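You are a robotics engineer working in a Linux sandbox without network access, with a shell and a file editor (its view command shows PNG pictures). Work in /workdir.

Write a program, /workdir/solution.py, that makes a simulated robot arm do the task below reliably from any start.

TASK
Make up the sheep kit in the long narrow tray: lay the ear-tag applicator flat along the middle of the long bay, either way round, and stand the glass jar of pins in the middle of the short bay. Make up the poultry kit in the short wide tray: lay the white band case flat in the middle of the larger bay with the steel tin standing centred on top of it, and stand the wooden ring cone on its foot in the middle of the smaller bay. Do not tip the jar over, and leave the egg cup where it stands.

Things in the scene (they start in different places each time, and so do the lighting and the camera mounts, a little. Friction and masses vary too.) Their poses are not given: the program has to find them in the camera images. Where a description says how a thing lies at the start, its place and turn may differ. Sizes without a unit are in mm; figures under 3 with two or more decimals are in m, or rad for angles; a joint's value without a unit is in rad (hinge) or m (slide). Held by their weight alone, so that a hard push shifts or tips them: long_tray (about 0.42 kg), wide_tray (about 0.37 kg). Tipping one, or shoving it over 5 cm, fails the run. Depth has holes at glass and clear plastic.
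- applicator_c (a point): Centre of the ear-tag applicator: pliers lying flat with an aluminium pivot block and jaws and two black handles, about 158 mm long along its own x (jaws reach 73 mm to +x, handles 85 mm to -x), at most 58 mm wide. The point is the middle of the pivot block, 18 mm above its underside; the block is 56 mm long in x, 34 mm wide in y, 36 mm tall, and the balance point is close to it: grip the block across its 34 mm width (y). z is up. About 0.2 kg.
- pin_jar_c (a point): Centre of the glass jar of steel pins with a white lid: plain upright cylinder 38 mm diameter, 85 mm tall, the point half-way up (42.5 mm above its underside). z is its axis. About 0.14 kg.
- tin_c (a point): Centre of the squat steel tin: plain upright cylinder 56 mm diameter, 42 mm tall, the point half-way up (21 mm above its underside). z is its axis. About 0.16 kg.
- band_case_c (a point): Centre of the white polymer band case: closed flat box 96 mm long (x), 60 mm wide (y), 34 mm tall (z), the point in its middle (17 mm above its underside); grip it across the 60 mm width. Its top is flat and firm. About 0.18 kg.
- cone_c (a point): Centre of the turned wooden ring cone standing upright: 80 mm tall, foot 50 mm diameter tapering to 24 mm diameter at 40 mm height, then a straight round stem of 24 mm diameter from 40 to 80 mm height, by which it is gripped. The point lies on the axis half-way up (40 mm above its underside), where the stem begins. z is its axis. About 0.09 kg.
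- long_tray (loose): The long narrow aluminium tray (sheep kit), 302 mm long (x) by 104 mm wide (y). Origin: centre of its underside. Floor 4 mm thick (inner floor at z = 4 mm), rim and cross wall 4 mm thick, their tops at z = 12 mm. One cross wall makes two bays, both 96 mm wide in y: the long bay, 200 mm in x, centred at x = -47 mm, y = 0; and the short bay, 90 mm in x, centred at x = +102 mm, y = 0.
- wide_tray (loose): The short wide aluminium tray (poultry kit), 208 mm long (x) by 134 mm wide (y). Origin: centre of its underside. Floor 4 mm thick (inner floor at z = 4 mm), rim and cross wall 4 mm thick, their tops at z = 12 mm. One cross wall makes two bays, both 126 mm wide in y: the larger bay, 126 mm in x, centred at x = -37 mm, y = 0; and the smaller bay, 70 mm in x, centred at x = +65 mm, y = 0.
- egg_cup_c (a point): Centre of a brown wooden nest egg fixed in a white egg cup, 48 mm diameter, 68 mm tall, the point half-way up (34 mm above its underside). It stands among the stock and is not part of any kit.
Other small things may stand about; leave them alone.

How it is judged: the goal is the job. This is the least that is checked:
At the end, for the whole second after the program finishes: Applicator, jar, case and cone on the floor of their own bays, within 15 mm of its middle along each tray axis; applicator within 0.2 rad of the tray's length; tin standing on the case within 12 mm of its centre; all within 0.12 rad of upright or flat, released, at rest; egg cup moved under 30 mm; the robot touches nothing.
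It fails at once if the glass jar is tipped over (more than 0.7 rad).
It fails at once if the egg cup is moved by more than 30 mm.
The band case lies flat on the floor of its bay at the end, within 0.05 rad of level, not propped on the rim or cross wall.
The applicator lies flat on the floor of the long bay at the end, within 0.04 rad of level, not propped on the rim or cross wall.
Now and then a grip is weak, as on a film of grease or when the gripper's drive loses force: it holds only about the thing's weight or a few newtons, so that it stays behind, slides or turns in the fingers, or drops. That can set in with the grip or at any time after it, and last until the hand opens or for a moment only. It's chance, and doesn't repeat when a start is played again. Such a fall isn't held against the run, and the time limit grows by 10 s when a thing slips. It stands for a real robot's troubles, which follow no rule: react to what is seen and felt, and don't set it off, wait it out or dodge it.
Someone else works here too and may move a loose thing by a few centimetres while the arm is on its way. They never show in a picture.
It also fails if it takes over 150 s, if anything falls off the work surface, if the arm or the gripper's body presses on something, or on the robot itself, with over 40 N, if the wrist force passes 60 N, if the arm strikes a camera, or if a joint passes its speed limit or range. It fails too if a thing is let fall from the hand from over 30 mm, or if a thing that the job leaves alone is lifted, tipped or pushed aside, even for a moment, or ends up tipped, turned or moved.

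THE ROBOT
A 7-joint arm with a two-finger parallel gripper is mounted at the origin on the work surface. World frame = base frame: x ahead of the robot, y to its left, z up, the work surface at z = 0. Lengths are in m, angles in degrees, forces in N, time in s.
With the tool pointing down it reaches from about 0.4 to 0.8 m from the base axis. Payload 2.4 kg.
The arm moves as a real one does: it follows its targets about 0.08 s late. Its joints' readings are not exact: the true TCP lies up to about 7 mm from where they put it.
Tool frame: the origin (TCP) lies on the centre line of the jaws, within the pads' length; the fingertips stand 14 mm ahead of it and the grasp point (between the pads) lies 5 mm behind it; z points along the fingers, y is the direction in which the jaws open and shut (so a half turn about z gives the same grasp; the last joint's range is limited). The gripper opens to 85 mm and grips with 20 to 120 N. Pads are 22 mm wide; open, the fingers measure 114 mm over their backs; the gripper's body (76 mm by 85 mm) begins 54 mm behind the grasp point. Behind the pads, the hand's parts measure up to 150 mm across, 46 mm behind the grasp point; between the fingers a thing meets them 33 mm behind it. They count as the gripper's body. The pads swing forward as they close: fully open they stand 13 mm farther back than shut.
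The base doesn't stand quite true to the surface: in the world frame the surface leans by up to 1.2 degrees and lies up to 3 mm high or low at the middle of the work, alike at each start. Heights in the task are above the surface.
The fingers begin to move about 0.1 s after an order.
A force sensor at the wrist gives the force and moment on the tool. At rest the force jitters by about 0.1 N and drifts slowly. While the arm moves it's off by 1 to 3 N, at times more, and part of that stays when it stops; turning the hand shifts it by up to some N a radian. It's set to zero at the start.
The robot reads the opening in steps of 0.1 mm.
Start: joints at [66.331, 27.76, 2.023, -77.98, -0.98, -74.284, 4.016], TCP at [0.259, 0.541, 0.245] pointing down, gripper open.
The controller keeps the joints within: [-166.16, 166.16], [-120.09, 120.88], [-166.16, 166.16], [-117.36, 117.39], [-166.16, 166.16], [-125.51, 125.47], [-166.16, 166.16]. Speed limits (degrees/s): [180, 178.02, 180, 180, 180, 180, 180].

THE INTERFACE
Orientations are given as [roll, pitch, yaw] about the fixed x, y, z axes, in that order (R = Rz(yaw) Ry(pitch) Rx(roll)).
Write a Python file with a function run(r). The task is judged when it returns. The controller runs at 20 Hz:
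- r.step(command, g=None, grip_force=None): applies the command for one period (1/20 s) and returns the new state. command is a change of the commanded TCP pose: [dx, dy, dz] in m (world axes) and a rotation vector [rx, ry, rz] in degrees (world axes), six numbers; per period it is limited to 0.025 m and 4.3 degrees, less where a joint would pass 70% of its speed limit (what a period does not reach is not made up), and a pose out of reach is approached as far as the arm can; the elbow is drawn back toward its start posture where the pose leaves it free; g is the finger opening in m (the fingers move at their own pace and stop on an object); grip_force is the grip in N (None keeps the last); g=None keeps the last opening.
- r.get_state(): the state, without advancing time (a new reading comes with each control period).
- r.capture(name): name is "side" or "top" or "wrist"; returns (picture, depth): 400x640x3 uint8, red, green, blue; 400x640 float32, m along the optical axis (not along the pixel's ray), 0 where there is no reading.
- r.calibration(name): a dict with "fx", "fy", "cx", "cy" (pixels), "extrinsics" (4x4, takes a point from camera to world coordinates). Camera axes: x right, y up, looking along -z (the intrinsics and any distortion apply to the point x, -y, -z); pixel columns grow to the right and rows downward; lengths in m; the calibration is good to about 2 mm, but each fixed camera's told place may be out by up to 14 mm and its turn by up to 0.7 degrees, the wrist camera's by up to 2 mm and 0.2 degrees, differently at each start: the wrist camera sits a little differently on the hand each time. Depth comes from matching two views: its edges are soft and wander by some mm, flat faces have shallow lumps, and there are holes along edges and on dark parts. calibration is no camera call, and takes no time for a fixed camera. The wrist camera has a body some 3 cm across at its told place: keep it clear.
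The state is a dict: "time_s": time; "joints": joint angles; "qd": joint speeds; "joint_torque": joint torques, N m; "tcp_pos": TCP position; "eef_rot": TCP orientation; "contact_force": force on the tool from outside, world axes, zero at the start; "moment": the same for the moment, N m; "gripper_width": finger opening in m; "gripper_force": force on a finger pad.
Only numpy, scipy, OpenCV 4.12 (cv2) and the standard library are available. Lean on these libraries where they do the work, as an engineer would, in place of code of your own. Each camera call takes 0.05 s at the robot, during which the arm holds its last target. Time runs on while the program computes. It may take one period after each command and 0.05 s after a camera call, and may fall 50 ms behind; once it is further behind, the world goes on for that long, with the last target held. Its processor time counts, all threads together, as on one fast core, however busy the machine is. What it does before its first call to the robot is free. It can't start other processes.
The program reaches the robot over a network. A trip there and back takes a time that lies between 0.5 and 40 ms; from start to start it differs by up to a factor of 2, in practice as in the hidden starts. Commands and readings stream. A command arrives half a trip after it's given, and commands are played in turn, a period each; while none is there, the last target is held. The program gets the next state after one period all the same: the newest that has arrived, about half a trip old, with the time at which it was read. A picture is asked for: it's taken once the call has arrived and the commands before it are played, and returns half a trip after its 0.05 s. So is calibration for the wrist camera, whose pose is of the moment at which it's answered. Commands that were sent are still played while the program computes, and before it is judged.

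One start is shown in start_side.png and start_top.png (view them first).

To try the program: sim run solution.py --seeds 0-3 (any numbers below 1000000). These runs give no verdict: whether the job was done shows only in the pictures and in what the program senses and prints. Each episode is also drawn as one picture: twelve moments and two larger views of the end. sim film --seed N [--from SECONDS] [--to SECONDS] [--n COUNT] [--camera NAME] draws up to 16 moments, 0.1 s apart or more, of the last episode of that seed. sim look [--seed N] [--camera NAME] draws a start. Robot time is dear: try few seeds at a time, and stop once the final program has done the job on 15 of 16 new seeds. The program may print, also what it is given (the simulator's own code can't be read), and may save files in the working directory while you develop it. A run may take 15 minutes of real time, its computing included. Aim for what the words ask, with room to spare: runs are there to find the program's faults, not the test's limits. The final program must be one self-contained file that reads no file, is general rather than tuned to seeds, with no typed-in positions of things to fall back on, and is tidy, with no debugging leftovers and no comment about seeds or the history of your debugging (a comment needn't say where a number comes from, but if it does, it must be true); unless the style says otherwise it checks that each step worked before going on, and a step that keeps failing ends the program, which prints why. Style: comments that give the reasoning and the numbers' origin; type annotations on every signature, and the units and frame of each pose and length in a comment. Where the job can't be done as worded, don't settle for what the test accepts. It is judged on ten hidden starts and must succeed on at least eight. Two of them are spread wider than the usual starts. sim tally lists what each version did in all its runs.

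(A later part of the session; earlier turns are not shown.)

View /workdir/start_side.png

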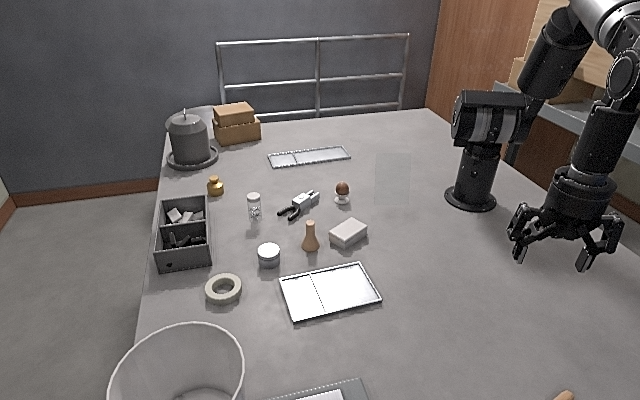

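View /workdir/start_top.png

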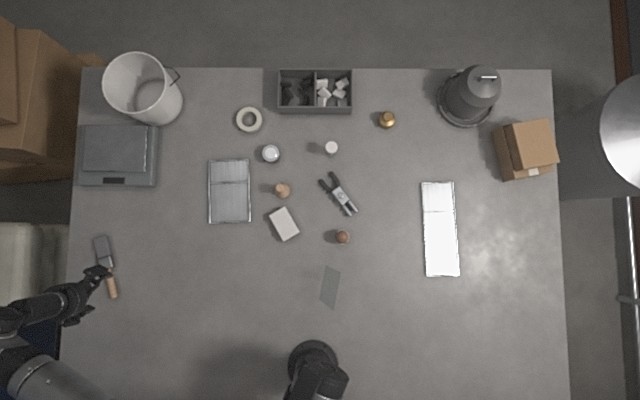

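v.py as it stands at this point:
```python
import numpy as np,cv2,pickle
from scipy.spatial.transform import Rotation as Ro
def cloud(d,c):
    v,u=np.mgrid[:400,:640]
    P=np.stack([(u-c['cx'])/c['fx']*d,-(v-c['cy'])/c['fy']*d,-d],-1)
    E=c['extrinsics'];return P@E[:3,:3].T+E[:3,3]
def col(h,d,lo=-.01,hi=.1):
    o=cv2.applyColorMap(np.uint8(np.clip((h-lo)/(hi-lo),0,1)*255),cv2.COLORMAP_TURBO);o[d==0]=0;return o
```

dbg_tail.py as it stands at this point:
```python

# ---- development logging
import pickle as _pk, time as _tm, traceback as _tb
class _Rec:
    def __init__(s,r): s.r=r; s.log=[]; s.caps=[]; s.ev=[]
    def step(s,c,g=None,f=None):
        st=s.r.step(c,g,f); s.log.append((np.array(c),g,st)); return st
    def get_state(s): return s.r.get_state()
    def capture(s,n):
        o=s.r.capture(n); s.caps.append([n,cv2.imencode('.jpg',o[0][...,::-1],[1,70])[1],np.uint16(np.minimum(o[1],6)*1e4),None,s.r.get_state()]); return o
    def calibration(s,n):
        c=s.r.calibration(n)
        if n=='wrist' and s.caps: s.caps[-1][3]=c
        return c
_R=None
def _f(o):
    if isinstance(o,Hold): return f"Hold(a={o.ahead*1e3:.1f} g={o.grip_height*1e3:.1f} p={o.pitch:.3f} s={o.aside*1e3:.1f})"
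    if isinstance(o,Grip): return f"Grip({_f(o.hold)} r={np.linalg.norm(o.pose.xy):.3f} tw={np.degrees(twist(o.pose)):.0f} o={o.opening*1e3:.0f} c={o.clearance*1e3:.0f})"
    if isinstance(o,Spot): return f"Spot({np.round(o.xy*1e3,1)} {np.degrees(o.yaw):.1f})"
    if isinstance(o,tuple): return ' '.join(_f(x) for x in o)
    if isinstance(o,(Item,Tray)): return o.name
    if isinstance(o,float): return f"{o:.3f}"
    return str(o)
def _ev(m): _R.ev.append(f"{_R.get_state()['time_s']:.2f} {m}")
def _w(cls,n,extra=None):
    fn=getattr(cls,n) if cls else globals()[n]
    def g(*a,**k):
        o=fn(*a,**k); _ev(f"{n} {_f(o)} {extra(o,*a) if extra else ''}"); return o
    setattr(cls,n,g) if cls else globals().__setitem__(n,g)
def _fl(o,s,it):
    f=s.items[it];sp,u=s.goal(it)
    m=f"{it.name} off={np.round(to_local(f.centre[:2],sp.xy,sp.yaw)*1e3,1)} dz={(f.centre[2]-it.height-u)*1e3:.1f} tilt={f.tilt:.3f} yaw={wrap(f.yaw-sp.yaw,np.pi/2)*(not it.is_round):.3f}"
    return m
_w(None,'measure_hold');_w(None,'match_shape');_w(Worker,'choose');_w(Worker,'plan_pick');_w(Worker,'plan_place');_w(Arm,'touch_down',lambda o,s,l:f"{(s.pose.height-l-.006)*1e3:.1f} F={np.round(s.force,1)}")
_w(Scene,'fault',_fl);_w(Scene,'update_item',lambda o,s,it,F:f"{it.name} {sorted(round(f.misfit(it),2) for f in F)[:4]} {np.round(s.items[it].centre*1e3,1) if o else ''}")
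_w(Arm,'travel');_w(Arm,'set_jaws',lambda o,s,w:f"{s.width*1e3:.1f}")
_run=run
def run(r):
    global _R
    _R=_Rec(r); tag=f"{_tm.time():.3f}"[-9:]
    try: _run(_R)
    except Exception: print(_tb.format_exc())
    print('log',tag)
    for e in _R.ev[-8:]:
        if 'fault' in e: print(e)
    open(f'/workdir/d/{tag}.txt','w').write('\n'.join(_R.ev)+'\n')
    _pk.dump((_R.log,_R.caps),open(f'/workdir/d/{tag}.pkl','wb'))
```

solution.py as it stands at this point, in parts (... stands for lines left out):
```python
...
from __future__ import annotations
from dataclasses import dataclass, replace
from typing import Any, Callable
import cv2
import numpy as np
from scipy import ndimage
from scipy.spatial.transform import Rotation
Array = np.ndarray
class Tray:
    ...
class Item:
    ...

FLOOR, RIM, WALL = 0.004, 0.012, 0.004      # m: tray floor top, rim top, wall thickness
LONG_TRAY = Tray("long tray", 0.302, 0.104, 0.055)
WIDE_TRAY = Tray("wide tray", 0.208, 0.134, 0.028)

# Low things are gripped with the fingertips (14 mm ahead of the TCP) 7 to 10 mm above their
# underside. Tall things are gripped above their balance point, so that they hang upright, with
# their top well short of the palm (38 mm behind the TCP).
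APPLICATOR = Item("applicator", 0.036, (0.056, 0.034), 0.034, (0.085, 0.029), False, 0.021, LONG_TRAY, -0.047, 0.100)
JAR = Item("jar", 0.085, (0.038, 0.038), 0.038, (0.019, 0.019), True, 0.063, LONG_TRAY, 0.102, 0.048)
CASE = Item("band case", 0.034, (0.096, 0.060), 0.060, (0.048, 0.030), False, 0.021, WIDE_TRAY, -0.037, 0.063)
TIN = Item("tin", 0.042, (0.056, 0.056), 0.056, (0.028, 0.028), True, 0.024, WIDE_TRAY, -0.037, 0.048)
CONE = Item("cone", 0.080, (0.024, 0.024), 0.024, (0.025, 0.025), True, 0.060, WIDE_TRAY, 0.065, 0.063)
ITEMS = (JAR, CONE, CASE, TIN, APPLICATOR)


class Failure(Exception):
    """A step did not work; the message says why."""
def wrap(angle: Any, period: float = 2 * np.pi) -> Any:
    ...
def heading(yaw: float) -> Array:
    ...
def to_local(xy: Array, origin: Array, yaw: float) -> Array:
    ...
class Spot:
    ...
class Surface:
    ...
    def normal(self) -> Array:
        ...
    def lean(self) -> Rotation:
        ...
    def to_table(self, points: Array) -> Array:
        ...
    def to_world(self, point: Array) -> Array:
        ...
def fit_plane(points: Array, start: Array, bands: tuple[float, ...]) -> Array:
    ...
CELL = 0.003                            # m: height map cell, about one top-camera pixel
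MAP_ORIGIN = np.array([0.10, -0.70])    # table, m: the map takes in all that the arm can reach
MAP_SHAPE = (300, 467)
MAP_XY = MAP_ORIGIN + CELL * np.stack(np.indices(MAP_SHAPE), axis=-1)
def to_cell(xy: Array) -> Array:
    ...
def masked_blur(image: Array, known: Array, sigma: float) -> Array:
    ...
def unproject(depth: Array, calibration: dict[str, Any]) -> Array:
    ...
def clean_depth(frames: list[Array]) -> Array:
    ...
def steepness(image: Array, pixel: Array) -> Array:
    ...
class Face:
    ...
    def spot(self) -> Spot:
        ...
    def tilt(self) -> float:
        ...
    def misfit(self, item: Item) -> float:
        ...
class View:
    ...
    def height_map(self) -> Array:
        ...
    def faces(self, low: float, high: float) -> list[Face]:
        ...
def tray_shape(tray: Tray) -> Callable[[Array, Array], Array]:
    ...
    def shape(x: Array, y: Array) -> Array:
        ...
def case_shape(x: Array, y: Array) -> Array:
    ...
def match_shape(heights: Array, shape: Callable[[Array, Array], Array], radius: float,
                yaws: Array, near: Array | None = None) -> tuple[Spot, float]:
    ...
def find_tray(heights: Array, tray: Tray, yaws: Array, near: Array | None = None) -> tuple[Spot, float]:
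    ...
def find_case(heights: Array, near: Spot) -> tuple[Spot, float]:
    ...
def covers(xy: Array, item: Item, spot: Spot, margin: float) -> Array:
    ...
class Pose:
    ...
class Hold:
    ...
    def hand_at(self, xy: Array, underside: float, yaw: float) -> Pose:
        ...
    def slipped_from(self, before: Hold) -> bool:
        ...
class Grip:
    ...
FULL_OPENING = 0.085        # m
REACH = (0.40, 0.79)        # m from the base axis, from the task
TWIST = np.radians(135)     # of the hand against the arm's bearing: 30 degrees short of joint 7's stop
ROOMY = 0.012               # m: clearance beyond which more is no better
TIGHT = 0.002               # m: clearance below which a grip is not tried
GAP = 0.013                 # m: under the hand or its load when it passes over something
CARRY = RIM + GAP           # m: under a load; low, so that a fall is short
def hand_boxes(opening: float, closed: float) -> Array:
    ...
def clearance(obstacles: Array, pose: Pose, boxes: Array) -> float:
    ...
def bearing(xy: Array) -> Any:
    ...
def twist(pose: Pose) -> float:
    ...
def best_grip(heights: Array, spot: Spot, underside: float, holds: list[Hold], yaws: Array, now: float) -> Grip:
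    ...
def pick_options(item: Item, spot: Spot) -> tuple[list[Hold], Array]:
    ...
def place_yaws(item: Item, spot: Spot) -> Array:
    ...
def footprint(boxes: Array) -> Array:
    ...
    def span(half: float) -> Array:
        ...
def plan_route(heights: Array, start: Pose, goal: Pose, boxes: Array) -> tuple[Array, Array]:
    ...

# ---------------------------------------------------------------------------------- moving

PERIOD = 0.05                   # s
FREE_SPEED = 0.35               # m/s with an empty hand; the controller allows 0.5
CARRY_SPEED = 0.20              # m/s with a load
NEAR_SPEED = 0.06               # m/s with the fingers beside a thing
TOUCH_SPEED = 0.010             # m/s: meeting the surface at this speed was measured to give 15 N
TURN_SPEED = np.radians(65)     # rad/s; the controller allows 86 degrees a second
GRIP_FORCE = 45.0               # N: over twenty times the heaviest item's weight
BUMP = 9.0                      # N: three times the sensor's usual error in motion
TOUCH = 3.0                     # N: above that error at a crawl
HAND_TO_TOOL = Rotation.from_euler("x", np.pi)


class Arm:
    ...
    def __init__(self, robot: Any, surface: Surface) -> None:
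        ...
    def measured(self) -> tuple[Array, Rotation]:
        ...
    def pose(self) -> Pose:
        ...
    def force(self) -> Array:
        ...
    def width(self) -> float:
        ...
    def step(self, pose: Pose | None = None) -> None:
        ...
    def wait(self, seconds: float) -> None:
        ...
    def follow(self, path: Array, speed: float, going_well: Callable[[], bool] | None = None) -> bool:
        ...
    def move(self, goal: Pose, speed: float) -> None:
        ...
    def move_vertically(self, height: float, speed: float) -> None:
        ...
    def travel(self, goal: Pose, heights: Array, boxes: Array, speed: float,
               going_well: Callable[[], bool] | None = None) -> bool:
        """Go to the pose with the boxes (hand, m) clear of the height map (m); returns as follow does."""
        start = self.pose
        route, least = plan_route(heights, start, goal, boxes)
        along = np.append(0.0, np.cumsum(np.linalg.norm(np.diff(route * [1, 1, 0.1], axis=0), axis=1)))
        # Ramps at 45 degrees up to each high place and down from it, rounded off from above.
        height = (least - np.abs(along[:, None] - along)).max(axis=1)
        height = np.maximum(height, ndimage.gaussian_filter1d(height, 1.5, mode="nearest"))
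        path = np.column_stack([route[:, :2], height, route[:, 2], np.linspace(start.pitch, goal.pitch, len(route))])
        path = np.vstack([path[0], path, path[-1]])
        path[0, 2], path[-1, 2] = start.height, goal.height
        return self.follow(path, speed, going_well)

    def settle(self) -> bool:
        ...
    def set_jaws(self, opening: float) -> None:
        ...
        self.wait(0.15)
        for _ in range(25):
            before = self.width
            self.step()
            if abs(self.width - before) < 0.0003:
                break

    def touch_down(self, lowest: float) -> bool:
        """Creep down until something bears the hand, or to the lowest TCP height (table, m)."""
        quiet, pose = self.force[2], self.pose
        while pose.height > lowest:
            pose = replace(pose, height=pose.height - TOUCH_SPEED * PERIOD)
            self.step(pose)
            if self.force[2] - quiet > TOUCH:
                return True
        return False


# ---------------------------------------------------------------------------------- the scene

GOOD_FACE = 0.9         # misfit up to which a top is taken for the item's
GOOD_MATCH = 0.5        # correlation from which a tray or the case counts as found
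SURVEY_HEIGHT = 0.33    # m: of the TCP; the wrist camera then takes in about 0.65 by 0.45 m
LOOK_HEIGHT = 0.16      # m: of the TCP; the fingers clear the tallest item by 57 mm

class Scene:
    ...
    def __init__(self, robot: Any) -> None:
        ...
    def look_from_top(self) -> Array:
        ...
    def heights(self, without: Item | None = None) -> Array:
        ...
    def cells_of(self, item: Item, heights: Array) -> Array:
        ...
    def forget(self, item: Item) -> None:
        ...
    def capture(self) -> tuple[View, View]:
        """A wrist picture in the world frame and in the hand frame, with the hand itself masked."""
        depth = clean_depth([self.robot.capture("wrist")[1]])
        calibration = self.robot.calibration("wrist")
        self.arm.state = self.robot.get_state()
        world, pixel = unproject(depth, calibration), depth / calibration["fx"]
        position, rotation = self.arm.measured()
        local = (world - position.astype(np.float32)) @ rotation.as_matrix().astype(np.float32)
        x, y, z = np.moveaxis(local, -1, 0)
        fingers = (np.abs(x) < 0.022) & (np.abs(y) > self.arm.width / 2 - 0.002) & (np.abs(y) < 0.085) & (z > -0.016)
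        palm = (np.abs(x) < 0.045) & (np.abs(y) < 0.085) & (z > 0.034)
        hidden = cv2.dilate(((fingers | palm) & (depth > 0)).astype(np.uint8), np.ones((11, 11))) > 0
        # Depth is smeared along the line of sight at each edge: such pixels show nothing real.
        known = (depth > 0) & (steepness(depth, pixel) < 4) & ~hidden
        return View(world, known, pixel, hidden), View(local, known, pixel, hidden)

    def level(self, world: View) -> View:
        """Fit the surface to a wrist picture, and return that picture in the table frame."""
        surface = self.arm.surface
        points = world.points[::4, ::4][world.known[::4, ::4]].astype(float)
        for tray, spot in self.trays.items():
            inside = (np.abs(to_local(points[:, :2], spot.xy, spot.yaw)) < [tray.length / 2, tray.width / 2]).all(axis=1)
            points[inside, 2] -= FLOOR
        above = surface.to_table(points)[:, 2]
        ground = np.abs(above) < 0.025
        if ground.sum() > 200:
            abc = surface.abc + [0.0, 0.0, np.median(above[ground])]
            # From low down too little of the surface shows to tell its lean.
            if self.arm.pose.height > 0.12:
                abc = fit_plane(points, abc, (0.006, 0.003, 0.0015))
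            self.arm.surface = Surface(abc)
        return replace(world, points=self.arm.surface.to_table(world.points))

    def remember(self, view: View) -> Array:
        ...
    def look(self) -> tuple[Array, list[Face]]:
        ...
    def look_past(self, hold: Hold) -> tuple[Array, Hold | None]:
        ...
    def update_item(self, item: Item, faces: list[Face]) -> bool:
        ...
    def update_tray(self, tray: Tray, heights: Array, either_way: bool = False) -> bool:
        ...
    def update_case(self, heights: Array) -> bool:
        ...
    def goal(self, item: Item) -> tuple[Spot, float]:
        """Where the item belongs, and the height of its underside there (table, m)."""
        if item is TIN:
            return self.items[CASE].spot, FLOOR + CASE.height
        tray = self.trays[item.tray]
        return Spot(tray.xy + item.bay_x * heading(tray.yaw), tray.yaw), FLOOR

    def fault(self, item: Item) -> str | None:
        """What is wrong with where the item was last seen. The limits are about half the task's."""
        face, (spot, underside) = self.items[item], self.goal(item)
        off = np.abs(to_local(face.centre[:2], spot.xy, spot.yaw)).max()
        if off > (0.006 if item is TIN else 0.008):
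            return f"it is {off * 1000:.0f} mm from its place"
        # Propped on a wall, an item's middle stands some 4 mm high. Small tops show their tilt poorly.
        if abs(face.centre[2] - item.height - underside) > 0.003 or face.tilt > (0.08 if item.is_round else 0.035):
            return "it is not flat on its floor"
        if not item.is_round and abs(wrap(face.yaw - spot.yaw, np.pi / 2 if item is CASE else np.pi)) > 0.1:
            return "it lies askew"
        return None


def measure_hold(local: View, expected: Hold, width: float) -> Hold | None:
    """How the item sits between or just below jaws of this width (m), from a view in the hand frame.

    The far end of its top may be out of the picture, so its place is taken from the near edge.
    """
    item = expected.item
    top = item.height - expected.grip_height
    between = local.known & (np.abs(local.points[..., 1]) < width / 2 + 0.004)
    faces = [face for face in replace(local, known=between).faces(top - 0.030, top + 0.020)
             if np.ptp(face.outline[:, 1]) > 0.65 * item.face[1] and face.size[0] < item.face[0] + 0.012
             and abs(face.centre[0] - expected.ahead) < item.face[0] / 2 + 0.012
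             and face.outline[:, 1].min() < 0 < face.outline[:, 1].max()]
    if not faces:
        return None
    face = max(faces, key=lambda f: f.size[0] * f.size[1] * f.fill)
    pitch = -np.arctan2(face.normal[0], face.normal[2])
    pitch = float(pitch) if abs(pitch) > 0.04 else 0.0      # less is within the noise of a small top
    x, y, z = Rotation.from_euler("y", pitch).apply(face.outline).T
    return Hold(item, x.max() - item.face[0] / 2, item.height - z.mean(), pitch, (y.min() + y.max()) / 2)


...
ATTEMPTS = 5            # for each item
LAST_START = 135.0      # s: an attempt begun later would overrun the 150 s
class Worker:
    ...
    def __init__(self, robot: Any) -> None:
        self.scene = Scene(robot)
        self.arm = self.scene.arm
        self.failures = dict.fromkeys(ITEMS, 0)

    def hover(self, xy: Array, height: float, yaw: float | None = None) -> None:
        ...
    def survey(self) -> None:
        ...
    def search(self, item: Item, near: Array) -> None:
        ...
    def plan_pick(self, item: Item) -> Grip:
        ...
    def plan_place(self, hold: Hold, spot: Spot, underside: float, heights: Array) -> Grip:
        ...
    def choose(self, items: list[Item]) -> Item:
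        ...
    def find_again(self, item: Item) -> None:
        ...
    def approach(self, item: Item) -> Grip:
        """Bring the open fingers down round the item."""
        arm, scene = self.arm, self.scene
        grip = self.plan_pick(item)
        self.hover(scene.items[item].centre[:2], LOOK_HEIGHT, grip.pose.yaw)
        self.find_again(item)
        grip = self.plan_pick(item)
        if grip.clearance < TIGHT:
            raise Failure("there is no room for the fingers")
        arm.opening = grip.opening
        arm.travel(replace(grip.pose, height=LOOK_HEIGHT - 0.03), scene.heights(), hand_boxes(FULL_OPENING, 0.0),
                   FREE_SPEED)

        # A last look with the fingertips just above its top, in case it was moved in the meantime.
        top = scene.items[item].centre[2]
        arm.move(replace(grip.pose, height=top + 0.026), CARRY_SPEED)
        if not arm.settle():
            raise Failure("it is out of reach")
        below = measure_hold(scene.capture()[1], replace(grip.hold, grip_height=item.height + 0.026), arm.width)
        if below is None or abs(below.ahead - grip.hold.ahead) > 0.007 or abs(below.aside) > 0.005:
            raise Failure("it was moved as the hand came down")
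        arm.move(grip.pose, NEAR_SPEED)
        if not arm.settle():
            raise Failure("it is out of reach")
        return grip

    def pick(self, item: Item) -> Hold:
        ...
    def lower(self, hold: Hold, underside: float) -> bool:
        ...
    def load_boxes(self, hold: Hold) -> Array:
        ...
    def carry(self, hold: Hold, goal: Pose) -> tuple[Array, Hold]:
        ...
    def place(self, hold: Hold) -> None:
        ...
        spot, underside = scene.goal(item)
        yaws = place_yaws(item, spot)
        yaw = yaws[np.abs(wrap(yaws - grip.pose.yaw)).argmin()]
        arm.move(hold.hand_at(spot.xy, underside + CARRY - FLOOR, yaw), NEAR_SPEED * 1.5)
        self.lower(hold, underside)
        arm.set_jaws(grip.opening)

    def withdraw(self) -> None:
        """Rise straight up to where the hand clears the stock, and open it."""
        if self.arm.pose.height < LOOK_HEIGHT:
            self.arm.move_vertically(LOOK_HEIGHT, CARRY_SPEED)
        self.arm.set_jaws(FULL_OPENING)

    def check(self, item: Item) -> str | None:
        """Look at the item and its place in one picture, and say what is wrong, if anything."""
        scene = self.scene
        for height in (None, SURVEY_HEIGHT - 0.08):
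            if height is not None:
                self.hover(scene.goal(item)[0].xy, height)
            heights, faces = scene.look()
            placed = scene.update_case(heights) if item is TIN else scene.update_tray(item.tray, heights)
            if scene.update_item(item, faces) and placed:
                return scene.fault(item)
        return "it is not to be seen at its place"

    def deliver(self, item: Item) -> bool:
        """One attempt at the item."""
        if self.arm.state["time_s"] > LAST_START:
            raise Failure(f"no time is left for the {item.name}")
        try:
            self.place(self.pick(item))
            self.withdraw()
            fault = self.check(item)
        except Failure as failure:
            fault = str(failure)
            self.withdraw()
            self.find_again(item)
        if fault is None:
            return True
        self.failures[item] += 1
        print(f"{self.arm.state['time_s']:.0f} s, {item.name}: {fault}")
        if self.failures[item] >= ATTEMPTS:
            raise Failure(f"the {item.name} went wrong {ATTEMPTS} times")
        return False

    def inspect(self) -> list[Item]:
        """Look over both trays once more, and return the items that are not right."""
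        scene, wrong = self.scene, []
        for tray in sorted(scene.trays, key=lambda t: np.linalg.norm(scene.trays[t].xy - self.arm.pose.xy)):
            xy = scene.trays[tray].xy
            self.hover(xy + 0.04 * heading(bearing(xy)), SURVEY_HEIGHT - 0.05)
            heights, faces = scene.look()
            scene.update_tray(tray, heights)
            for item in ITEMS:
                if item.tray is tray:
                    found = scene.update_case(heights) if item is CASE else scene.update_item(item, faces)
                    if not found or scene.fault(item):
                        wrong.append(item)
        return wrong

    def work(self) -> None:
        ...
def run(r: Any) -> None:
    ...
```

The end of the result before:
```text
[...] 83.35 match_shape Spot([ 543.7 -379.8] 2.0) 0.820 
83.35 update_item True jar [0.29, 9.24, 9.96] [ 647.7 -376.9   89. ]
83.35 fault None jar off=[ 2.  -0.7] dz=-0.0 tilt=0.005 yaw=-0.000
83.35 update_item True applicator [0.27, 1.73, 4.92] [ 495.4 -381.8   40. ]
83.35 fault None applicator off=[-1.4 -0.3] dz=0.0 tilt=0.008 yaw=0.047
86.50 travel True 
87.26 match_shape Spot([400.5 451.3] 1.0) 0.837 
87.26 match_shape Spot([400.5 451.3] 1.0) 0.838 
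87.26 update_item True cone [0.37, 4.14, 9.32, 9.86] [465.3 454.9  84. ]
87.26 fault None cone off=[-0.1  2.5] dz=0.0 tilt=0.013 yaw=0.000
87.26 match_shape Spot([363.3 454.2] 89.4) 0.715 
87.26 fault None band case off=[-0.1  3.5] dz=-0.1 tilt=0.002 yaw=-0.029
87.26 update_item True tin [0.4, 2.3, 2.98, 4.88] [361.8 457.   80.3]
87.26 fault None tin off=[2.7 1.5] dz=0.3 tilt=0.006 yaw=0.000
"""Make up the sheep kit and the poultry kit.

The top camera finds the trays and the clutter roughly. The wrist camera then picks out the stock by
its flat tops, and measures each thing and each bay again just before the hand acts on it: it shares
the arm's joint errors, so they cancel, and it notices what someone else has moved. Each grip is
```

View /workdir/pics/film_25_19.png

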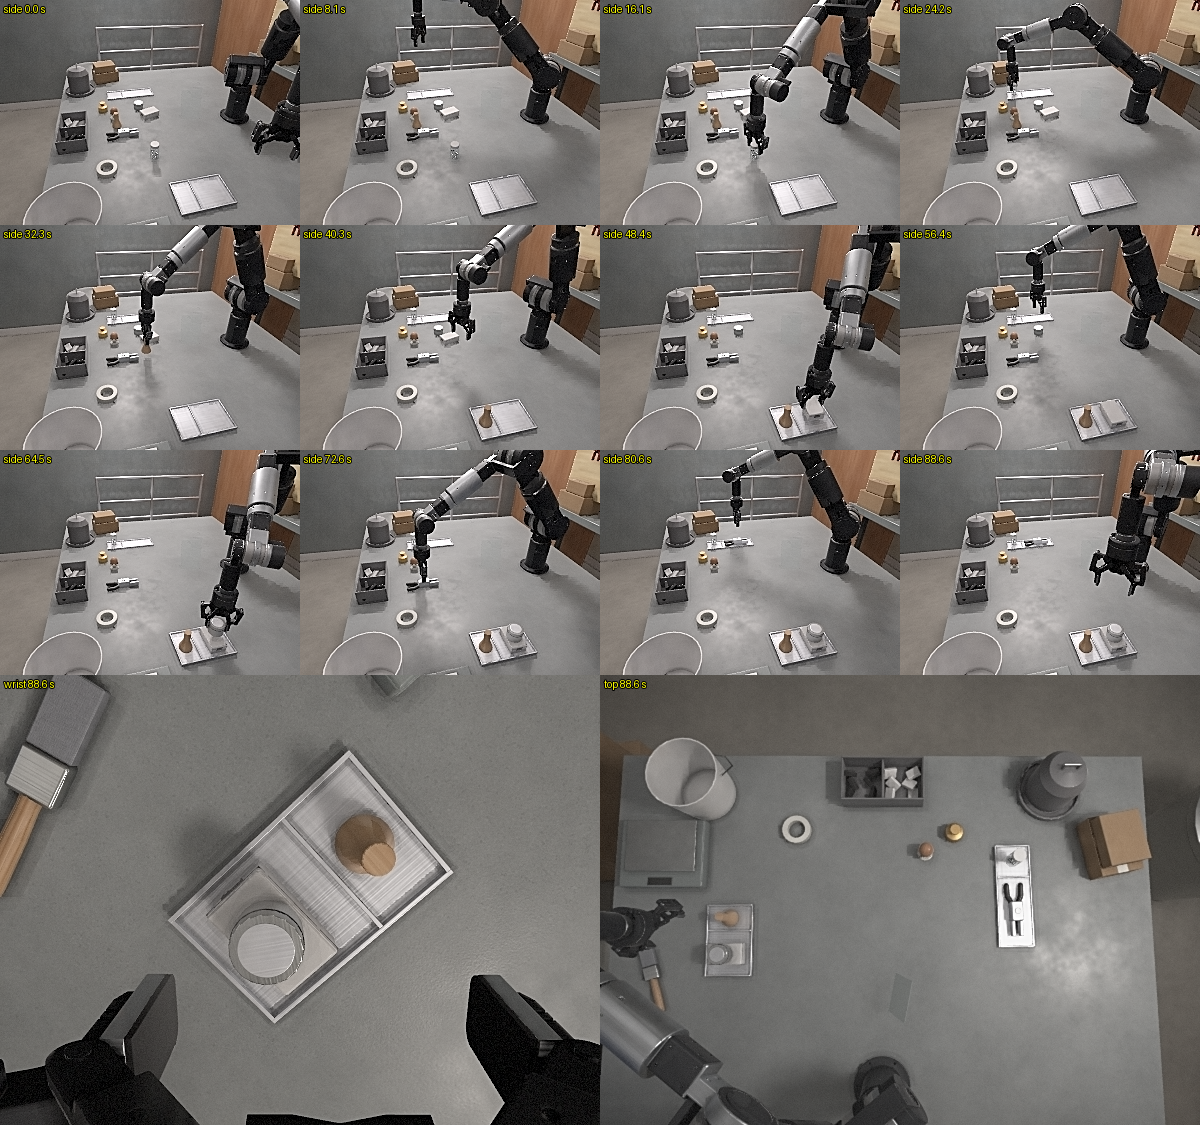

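```bash
cd /workdir; cat > rp.py <<'E'
from solution import *
import pickle
from v import col
class Fake:
    def __init__(s,cap): s.cap=cap
    def capture(s,n): return None,s.cap[2].astype(np.float32)/1e4
    def calibration(s,n): return s.cap[3]
    def get_state(s): return s.cap[4]
def scene(cap):
    sc=Scene.__new__(Scene);sc.robot=Fake(cap);sc.arm=Arm(sc.robot,Surface(np.zeros(3)));sc.trays={};sc.items={};sc.seen=np.full(MAP_SHAPE,np.nan,np.float32);return sc
def load(tag):
    log,caps=pickle.load(open(f'd/{tag}.pkl','rb'));return log,[c for c in caps if c[0]=='wrist']
E
python3 -c "
from rp import *
log,caps=load('22916.433');o=[]
for c in (caps[1],caps[4]):
  sc=scene(c);w,l=sc.capture();v=sc.level(w)
  o.append(np.hstack([cv2.imdecode(c[1],1),col(v.points[...,2],v.known,-.01,.2)]))
  m=v.known&(v.points[...,2]>.095);print(m.sum(),np.argwhere(m)[::max(1,m.sum()//12)],np.round(l.points[m][::max(1,m.sum()//12)]*1e3))
cv2.imwrite('m.png',np.vstack(o))"
```

View /workdir/m.png

```text
576 [[291 484]
 [295 497]
 [299 484]
 [302 496]
 [305 489]
 [307 492]
 [309 502]
 [311 510]
 [313 506]
 [317 491]
 [333 507]
 [354 505]] [[  6. -40.   6.]
 [  9. -40.  15.]
 [  4. -40.   7.]
 [  7. -40.  15.]
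 [  3. -40.  10.]
 [  4. -40.  13.]
 [  7. -40.  19.]
 [  9. -40.  24.]
 [  7. -40.  22.]
 [  1. -40.  13.]
 [  3. -40.  24.]
 [ -4. -40.  24.]]
348 [[280 485]
 [287 490]
 [292 486]
 [296 484]
 [298 483]
 [299 495]
 [301 484]
 [309 484]
 [317 484]
 [320 485]
 [322 493]
 [349 505]] [[  9. -40.   6.]
 [  9. -40.  10.]
 [  6. -40.   7.]
 [  4. -40.   6.]
 [  4. -40.   6.]
 [  7. -40.  14.]
 [  3. -40.   7.]
 [  0. -40.   7.]
 [ -1. -40.   9.]
 [ -2. -40.   9.]
 [  1. -40.  15.]
 [ -2. -40.  24.]]
```

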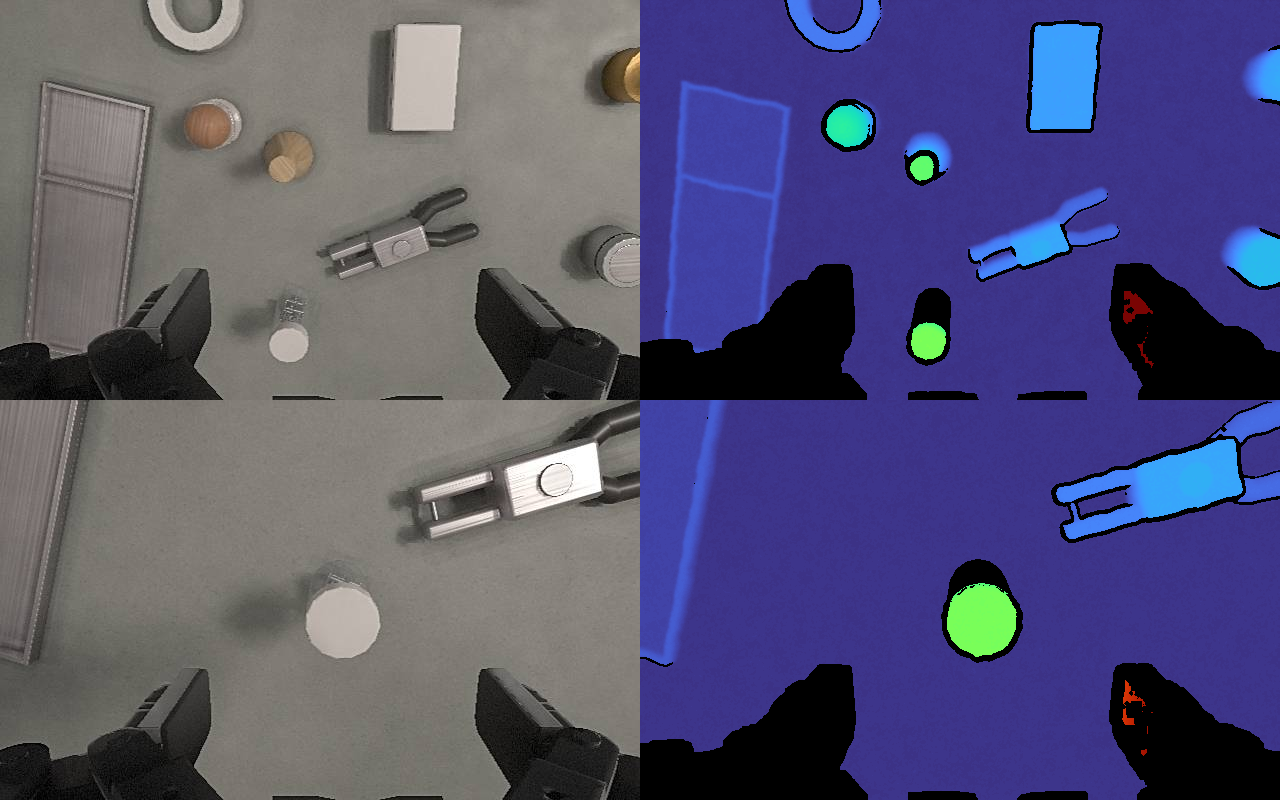

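```bash
cd /workdir; cat > pl.py <<'E'
import sys,pickle,numpy as np,cv2
log,_=pickle.load(open(f'd/{sys.argv[1]}.pkl','rb'));t0,t1=map(float,sys.argv[2:4])
S=[l[2] for l in log if t0<=l[2]['time_s']<=t1];t=np.array([s['time_s'] for s in S])
ch=[('F',np.array([s['contact_force'] for s in S]),4),('M',np.array([s['moment'] for s in S]),.6),('z',np.array([[s['tcp_pos'][2]] for s in S]),.2),('w',np.array([[s['gripper_width']] for s in S]),.09),('gf',np.array([[s['gripper_force']] for s in S]),60)]
im=np.full((220*5,1600,3),255,np.uint8)
for k,(n,y,sc) in enumerate(ch):
    cv2.putText(im,f'{n} +-{sc}',(5,220*k+20),0,.6,(0,0,0));cv2.line(im,(0,220*k+110),(1600,220*k+110),(200,200,200))
    for j in range(y.shape[1]):
        cv2.polylines(im,[np.int32(np.c_[(t-t0)/(t1-t0)*1600,220*k+110-np.clip(y[:,j]/sc,-1,1)*105])],False,[(0,0,255),(0,160,0),(255,0,0)][j])
for x in np.arange(np.ceil(t0),t1,1 if t1-t0<20 else 5): cv2.putText(im,f'{x:.0f}',(int((x-t0)/(t1-t0)*1600),1095),0,.5,(0,0,0))
cv2.imwrite('m.png',im)
E
python3 pl.py 22916.429 14 54
```

View /workdir/m.png

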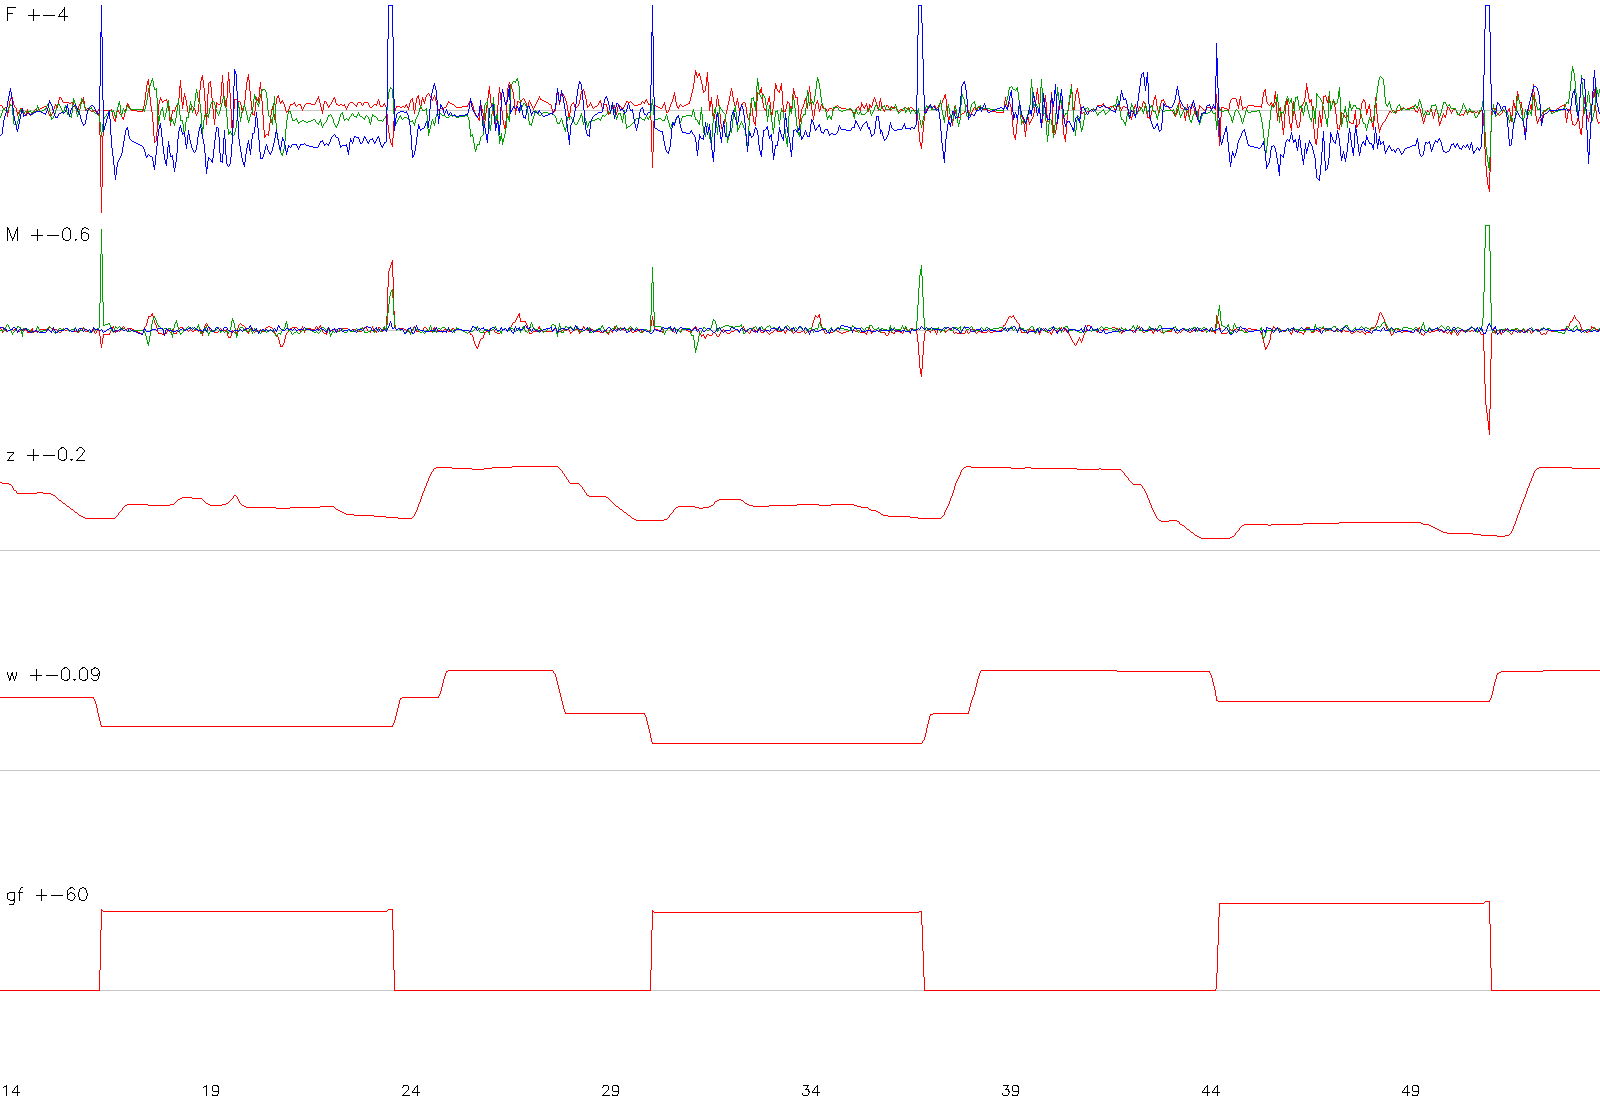

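```bash
cd /workdir; python3 - <<'E'
s=open('solution.py').read()
def rep(a,b):
    global s
    assert s.count(a)==1,(s.count(a),a); s=s.replace(a,b)
def between(a,b,new):
    global s
    i=s.index(a);j=s.index(b,i);s=s[:i]+new+s[j:]
rep('''TIN = Item("tin", 0.042, (0.056, 0.056)''','''TIN = Item("tin", 0.042, (0.053, 0.053)''')
rep('''# their top well short''' if 0 else '''# their top well short of the palm (38 mm behind the TCP).
''','''# their top well short of the palm (38 mm behind the TCP). The tin's top shows a little smaller
# than its diameter in the wrist camera.
''')
between("        fingers = (np.abs(x) < 0.022)","    def level(",'''        # Depth is smeared along the line of sight at each edge: such pixels show nothing real.
        sound = (depth > 0) & (steepness(depth, pixel) < 4)
        jaws = (np.abs(x) < 0.026) & (np.abs(y) < 0.09) & (z > -0.018)
        palm = (np.abs(x) < 0.05) & (np.abs(y) < 0.09) & (z > 0.034)

        def without(points: Array, hand: Array) -> View:
            hidden = cv2.dilate((hand & (depth > 0)).astype(np.uint8), np.ones((11, 11))) > 0
            return View(points, sound & ~hidden, pixel, hidden)

        # Only the view in the hand frame keeps what is between the fingers.
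        return without(world, jaws | palm), without(local, jaws & (np.abs(y) > self.arm.width / 2 - 0.002) | palm)

''')
rep('''        height = np.maximum(height, ndimage.gaussian_filter1d(height, 1.5, mode="nearest"))
''','''        rounded = ndimage.gaussian_filter1d(ndimage.grey_closing(height, 9, mode="nearest"), 2.0, mode="nearest")
        height = np.maximum(height, rounded)
''')
rep('''GRIP_FORCE = 45.0               # N: over twenty times the heaviest item's weight''','''GRIP_FORCE = 35.0               # N: some eighteen times the heaviest item's weight''')
rep('''TOUCH_SPEED =''','''LOWER_SPEED = 0.025             # m/s: setting a load down, until it is almost there
TOUCH_SPEED =''')
between("    def touch_down(","# ---------------------------------------------------------------------------------- the scene",'''    def touch_down(self, expected: float, slow_from: float = 0.004) -> float:
        """Go down until something bears the hand, crawling from slow_from (m) above where that is expected.

        Gives up 6 mm below the expected TCP height (table, m). Returns how far above it (m) it stopped.
        """
        quiet, pose = self.force[2], self.pose
        while pose.height > expected - 0.006:
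            speed = LOWER_SPEED if pose.height > expected + slow_from else TOUCH_SPEED
            pose = replace(pose, height=pose.height - speed * PERIOD)
            self.step(pose)
            if self.force[2] - quiet > TOUCH:
                self.wait(0.1)      # real contact lasts; the sensor's flutter does not
                if self.force[2] - quiet > TOUCH:
                    break
        return pose.height - expected


''')
rep("faces(top - 0.030, top + 0.020)","faces(top - 0.040, top + 0.020)")
rep('''    def fault(self, item: Item) -> str | None:
        """What is wrong with where the item was last seen. The limits are about half the task's."""''','''    def free_spot(self, item: Item, near: Array) -> Spot:
        """The place closest to near (table, m) with bare surface for the item and the hand round it."""
        radius = np.linalg.norm(MAP_XY, axis=-1)
        room = CELL * ndimage.distance_transform_edt(self.heights() < 0.007)
        free = (room > max(np.hypot(*item.half) + 0.02, 0.065)) & np.isfinite(self.seen)
        free &= (radius > REACH[0] + 0.03) & (radius < REACH[1] - 0.04)
        if not free.any():
            raise Failure(f"there is nowhere to put the {item.name} down")
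        return Spot(MAP_XY[free][np.linalg.norm(MAP_XY[free] - near, axis=1).argmin()], self.arm.pose.yaw)

    def fault(self, item: Item, slack: float = 0.0) -> str | None:
        """What is wrong with where the item was last seen.

        The limits on its place are about half the task's, plus slack (m).
        """''')
rep("else 0.008):","else 0.008) + slack:")
rep('''        self.failures = dict.fromkeys(ITEMS, 0)
''','''        self.failures = dict.fromkeys(ITEMS, 0)
        self.load: Hold | None = None       # what is in the hand, as last seen
''')
between("        below = measure_hold(","    def withdraw(",'''        world, local = scene.capture()
        below = measure_hold(local, replace(grip.hold, grip_height=item.height + 0.026), arm.width)
        if below is None or abs(below.ahead - grip.hold.ahead) > 0.007 or abs(below.aside) > 0.005:
            raise Failure("it was moved as the hand came down")
        arm.move(grip.pose, NEAR_SPEED)
        if not arm.settle():
            raise Failure("it is out of reach")
        return grip

    def pick(self, item: Item) -> None:
        """Grip the item and lift it to carrying height."""
        arm, scene = self.arm, self.scene
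        grip = self.approach(item)
        arm.set_jaws(0.0)
        hold = measure_hold(scene.capture()[1], grip.hold, arm.width)
        if hold is None or abs(arm.width - item.width) > 0.005:
            arm.set_jaws(grip.opening)
            raise Failure("the fingers did not close on it")
        self.load = hold
        scene.forget(item)
        underside = arm.pose.height - hold.grip_height
        arm.move_vertically(arm.pose.height + max(CARRY - underside, CARRY - FLOOR), 1.5 * NEAR_SPEED)
        self.look_at_load()
        if self.load.slipped_from(hold):
            arm.touch_down(underside + self.load.grip_height)
            self.release(grip.opening)
            raise Failure("it slipped as it was lifted")

    def release(self, opening: float) -> None:
        """Open the fingers (m)."""
        self.arm.set_jaws(opening)
        self.load = None

    def look_at_load(self) -> Array:
        """Measure how the load sits now. Returns the height map (m) of what is round it."""
        item = self.load.item
        heights, now = self.scene.look_past(self.load)
        if self.arm.width < item.width - 0.008:
            # The fingers stay shut on the way up, so that they do not sweep into what has fallen.
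            self.load = None
            raise Failure("it slipped out of the fingers")
        if now is None:
            raise Failure("it has turned in the fingers")
        self.load = now
        return heights

    def carry(self, goal: Pose) -> Array:
        """Take the load to the hand pose, and return the height map (m) seen there.

        The wrist force is too noisy in motion to show a load of 1 N going. The pad force and the
        opening are steady in a sound grip, so a change in either stops the arm.
        """
        arm, hold = self.arm, self.load
        width, pad_force = arm.width, arm.state["gripper_force"]
        boxes = np.vstack([hand_boxes(width, width), [hold.ahead, *hold.item.half, -hold.grip_height]])
        arrived = arm.travel(goal, self.scene.heights(), boxes, CARRY_SPEED,
                             lambda: abs(arm.width - width) < 0.001 and arm.state["gripper_force"] > 0.6 * pad_force)
        heights = self.look_at_load()
        if not arrived:
            raise Failure("the grip gave way")
        return heights

    def sight_goal(self) -> Grip:
        """Carry the load to just above its place, following that if it has been moved."""
        scene, item = self.scene, self.load.item
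        for rise in (0.0, 0.0, 0.05, 0.10):     # m: higher for a wider view when it will not be found
            spot, underside = scene.goal(item)
            grip = self.plan_place(self.load, spot, underside, scene.heights())
            # From carrying height the camera sees 95 mm ahead of the TCP. Without the far wall and
            # some 20 mm beyond it in the picture, it could not tell where along the bay it is.
            forward = max(item.bay_half + self.load.ahead + 0.022 - 0.095, 0.0) * heading(grip.pose.yaw)
            heights = self.carry(replace(grip.pose, xy=grip.pose.xy + forward,
                                         height=grip.pose.height + CARRY - FLOOR + rise))
            found = scene.update_case(heights) if item is TIN else scene.update_tray(item.tray, heights)
            if found and np.linalg.norm(scene.goal(item)[0].xy - spot.xy) < 0.010:
                return grip
        raise Failure("its place is not to be seen")

    def place(self) -> None:
        """Set the load down where it belongs, and let go."""
        arm, item = self.arm, self.load.item
        grip = self.sight_goal()
        spot, underside = self.scene.goal(item)
        yaws = place_yaws(item, spot)
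        yaw = yaws[np.abs(wrap(yaws - grip.pose.yaw)).argmin()]
        arm.move(self.load.hand_at(spot.xy, underside + CARRY - FLOOR, yaw), 1.5 * NEAR_SPEED)
        if not arm.settle():
            raise Failure("its place is out of reach")
        if arm.touch_down(underside + self.load.grip_height) > 0.004:
            # It touched early: either it has slid down in the fingers, or it is on top of something.
            self.look_at_load()
            if arm.pose.height - self.load.grip_height > underside + 0.004:
                arm.move_vertically(arm.pose.height + GAP, NEAR_SPEED)
                raise Failure("something is in the way at its place")
        self.release(grip.opening)

    def put_aside(self) -> None:
        """Set the load down on the nearest bare surface, so that it can be gripped afresh."""
        arm, item = self.arm, self.load.item
        # A load that has slid down to a floor is left there: dragging it on would tip it.
        if arm.pose.height - self.load.grip_height > FLOOR + 0.003:
            spot = self.scene.free_spot(item, arm.pose.xy + self.load.ahead * heading(arm.pose.yaw))
            try:
                self.carry(self.load.hand_at(spot.xy, CARRY, spot.yaw))
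            except Failure:
                if self.load is None:
                    return
            # It may be hanging lower than was last seen, so it crawls all the way.
            arm.touch_down(self.load.grip_height, slow_from=CARRY)
        self.release(min(item.width + 0.016, FULL_OPENING))

''')
rep("        world, local = scene.capture()\n        below = measure_hold(local,","        below = measure_hold(scene.capture()[1],")
between("    def deliver(","    def inspect(",'''    def deliver(self, item: Item) -> bool:
        """One attempt at the item. It ends with the hand empty and the item's whereabouts known."""
        if self.arm.state["time_s"] > LAST_START:
            raise Failure(f"no time is left for the {item.name}")
        try:
            self.pick(item)
            self.place()
            self.withdraw()
            self.check(item)
            return True
        except Failure as failure:
            print(f"{self.arm.state['time_s']:.0f} s, {item.name}: {failure}")
        if self.load is not None:
            self.put_aside()
        self.withdraw()
        self.failures[item] += 1
        if self.failures[item] >= ATTEMPTS:
            raise Failure(f"the {item.name} went wrong {ATTEMPTS} times")
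        self.find_again(item)
        return False

''')
between("    def check(","    def deliver(",'''    def check(self, item: Item) -> None:
        """See the item and its place in one picture, and raise Failure if it is not right."""
        scene = self.scene
        for height in (None, SURVEY_HEIGHT - 0.08):
            if height is not None:
                self.hover(scene.goal(item)[0].xy, height)
            heights, faces = scene.look()
            placed = scene.update_case(heights) if item is TIN else scene.update_tray(item.tray, heights)
            if scene.update_item(item, faces) and placed:
                if fault := scene.fault(item):
                    raise Failure(fault)
                return
        raise Failure("it is not to be seen at its place")

''')
between("                    if not found or scene.fault(item):","def run(",'''                    # From up here measuring is coarser: only a clear change is worth a new grip.
                    if not found or scene.fault(item, slack=0.003):
                        wrong.append(item)
        return wrong

    def work(self) -> None:
        self.survey()
        todo = list(ITEMS)
        while todo:
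            item = self.choose(todo)
            todo.remove(item)
            if not self.deliver(item):
                todo.insert(0, item)    # first, as it may be lying in the others' way
            if not todo:
                todo = self.inspect()
                if CASE in todo:        # the tin has to come off first
                    self.pick(TIN)
                    self.put_aside()
                    self.withdraw()
                    self.find_again(TIN)
                    todo += [TIN] * (TIN not in todo)


''')
open('solution.py','w').write(s)
s=open('dbg_tail.py').read()
rep('''lambda o,s,l:f"{(s.pose.height-l-.006)*1e3:.1f} F=''','''lambda o,s,l:f"F=''')
rep("def _fl(o,s,it):","def _fl(o,s,it,*a):")
rep("    for e in _R.ev[-8:]:\n        if 'fault' in e: print(e)","    for e in [e for e in _R.ev if 'fault' in e][-5:]: print(e)")
rep("_R.caps),open","_R.caps[:100]),open")
open('dbg_tail.py','w').write(s)
E
grep -n "^2[5-9]\|^3[01]" d/22916.614.txt | cut -c1-110
python3 - <<'E'
import pickle,numpy as np
from scipy.spatial.transform import Rotation as Ro
from scipy.optimize import least_squares
S=[l[2] for t in('22916.429','22916.435','22916.614') for l in pickle.load(open(f'/workdir/d/{t}.pkl','rb'))[0][::15]]
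Q=np.array([s['joints'] for s in S]);P=np.array([s['tcp_pos'] for s in S]);print(Q.min(0).round(),Q.max(0).round())
def fk(Q,L,sg):
  R=Ro.identity(len(Q));p=np.zeros((len(Q),3))
  for i,ax in enumerate('zyzyzyz'):
    R=R*Ro.from_euler(ax,sg[i]*Q[:,i],degrees=True);p=p+R.apply(L.reshape(7,3)[i])
  return p
import itertools
b=min(((least_squares(lambda L:np.r_[(fk(Q,L,sg)-P).ravel(),1e-3*L],np.zeros(21)),sg) for sg in [(1,1,a,-1,b,-1,1) for a in(1,-1) for b in (1,-1)]),key=lambda r:r[0].cost)
print(b[1],b[0].x.reshape(7,3).round(3),abs(b[0].fun).max())
for z in (.02,.06,.16,.33):
  o=[]
  for q4 in (-117,-20,-10):
    r=least_squares(lambda q:fk(np.array([[0,q[0],0,q4,0,-(180-q[0]+q4),0]]),b[0].x,b[1])[0,2]-z,[40.]);q=r.x
    o.append((fk(np.array([[0,q[0],0,q4,0,-(180-q[0]+q4),0]]),b[0].x,b[1])[0,0].round(3),round(180-q[0]+q4)))
  print(z,o)
E
cat solution.py dbg_tail.py > dbg.py; sim run dbg.py --seeds 15,10,13,22
```

```text
48:25.70 measure_hold Hold(a=-0.1 g=105.5 p=0.000 s=-0.7) 
49:27.15 set_jaws None 22.8
50:27.24 measure_hold Hold(a=0.2 g=60.2 p=0.000 s=0.0) 
51:27.93 measure_hold Hold(a=0.2 g=60.2 p=0.000 s=0.0) 
52:27.98 plan_place Grip(Hold(a=0.2 g=60.2 p=0.000 s=0.0) r=0.585 tw=-5 o=48 c=30) 
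53:30.23 travel True 
54:30.93 measure_hold Hold(a=0.2 g=60.2 p=0.000 s=0.0) 
55:30.99 match_shape Spot([442.7 290.3] 6.0) 0.873 
56:30.99 match_shape Spot([442.7 290.3] 6.0) 0.875 
[ -50.    5.  -24. -117.  -12.  -97.  -45.] [ 66.  56.  24. -38.  20. -34.  93.]
(1, 1, 1, -1, 1, -1, 1) [[ 0.     0.038  0.268]
 [-0.     0.038  0.22 ]
 [ 0.    -0.032  0.22 ]
 [-0.    -0.032  0.203]
 [ 0.    -0.023  0.203]
 [ 0.    -0.023  0.15 ]
 [-0.     0.     0.15 ]] 0.0002675453265194612
0.02 [(np.float64(0.44), 35), (np.float64(0.832), 83), (np.float64(0.842), 88)]
0.06 [(np.float64(0.433), 40), (np.float64(0.828), 86), (np.float64(0.838), 91)]
0.16 [(np.float64(0.399), 54), (np.float64(0.811), 93), (np.float64(0.821), 98)]
0.33 [(np.float64(0.255), 83), (np.float64(0.751), 105), (np.float64(0.761), 110)]
seed 15: ran (79.91 s, 2.75 s of it while the program computed)
  peaks (forces smoothed over 0.04 s; joint_speed as a share of its limit): {'wrist_N': 14.2, 'joint_speed': 0.45}
  printed:
    Both kits are made up.
    log 23163.213
    74.92 fault None jar off=[-1.   5.9] dz=-0.1 tilt=0.009 yaw=0.000
    74.92 fault None applicator off=[-1.4  3.8] dz=0.0 tilt=0.002 yaw=0.010
    78.53 fault None cone off=[2.5 2. ] dz=-0.1 tilt=0.003 yaw=-0.000
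    78.53 fault None band case off=[2.9 1.7] dz=-0.1 tilt=0.000 yaw=0.001
    78.53 fault None tin off=[ 0.3 -2.3] dz=0.3 tilt=0.010 yaw=-0.000
seed 10: ran (61.75 s, 2.02 s of it while the program computed)
  peaks (forces smoothed over 0.04 s; joint_speed as a share of its limit): {'wrist_N': 21.24, 'joint_speed': 0.23}
  printed:
    22 s, jar: the grip gave way
    60 s, band case: it slipped out of the fingers
    Stopped: the hand ran into something.
    log 23163.226
    39.58 fault None jar off=[2.4 1.8] dz=0.1 tilt=0.000 yaw=-0.000
    52.53 fault None cone off=[-0.3  2.1] dz=0.1 tilt=0.014 yaw=0.000
seed 13: ran (76.97 s, 2.83 s of it while the program computed)
  peaks (forces smoothed over 0.04 s; joint_speed as a share of its limit): {'wrist_N': 23.76, 'joint_speed': 0.36}; upsets: ['applicator was moved 32 mm at 9.8 s']
  printed:
    Both kits are made up.
    log 23163.220
    72.60 fault None jar off=[ 0.6 -2.9] dz=0.1 tilt=0.002 yaw=-0.000
    72.60 fault None applicator off=[ 0.5 -0.7] dz=0.2 tilt=0.007 yaw=-0.004
    75.58 fault None cone off=[0.6 0.6] dz=0.2 tilt=0.041 yaw=-0.000
    75.58 fault None band case off=[1.  1.9] dz=-0.0 tilt=0.001 yaw=-0.020
    75.58 fault None tin off=[-0.3  1.5] dz=0.6 tilt=0.003 yaw=0.000
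seed 22: ran (87.73 s, 2.89 s of it while the program computed)
  peaks (forces smoothed over 0.04 s; joint_speed as a share of its limit): {'wrist_N': 17.03, 'joint_speed': 0.36}
  printed:
    27 s, cone: it slipped as it was lifted
    Both kits are made up.
    log 23163.211
    83.31 fault None jar off=[ 2.8 -0.6] dz=-0.3 tilt=0.009 yaw=-0.000
    83.31 fault None applicator off=[ 3.5 -0.5] dz=-0.2 tilt=0.004 yaw=0.025
    86.33 fault None cone off=[1.  1.7] dz=-0.1 tilt=0.025 yaw=-0.000
    86.33 fault None band case off=[2.5 0.8] dz=-0.2 tilt=0.001 yaw=-0.010
    86.33 fault None tin off=[-0.9  1.7] dz=0.2 tilt=0.002 yaw=0.000
seed 10 drawn, picture: /workdir/pics/film_29_10.png
seed 13 drawn, picture: /workdir/pics/film_29_13.png
seed 15 drawn, picture: /workdir/pics/film_29_15.png
seed 22 drawn, picture: /workdir/pics/film_29_22.png
4 run
```

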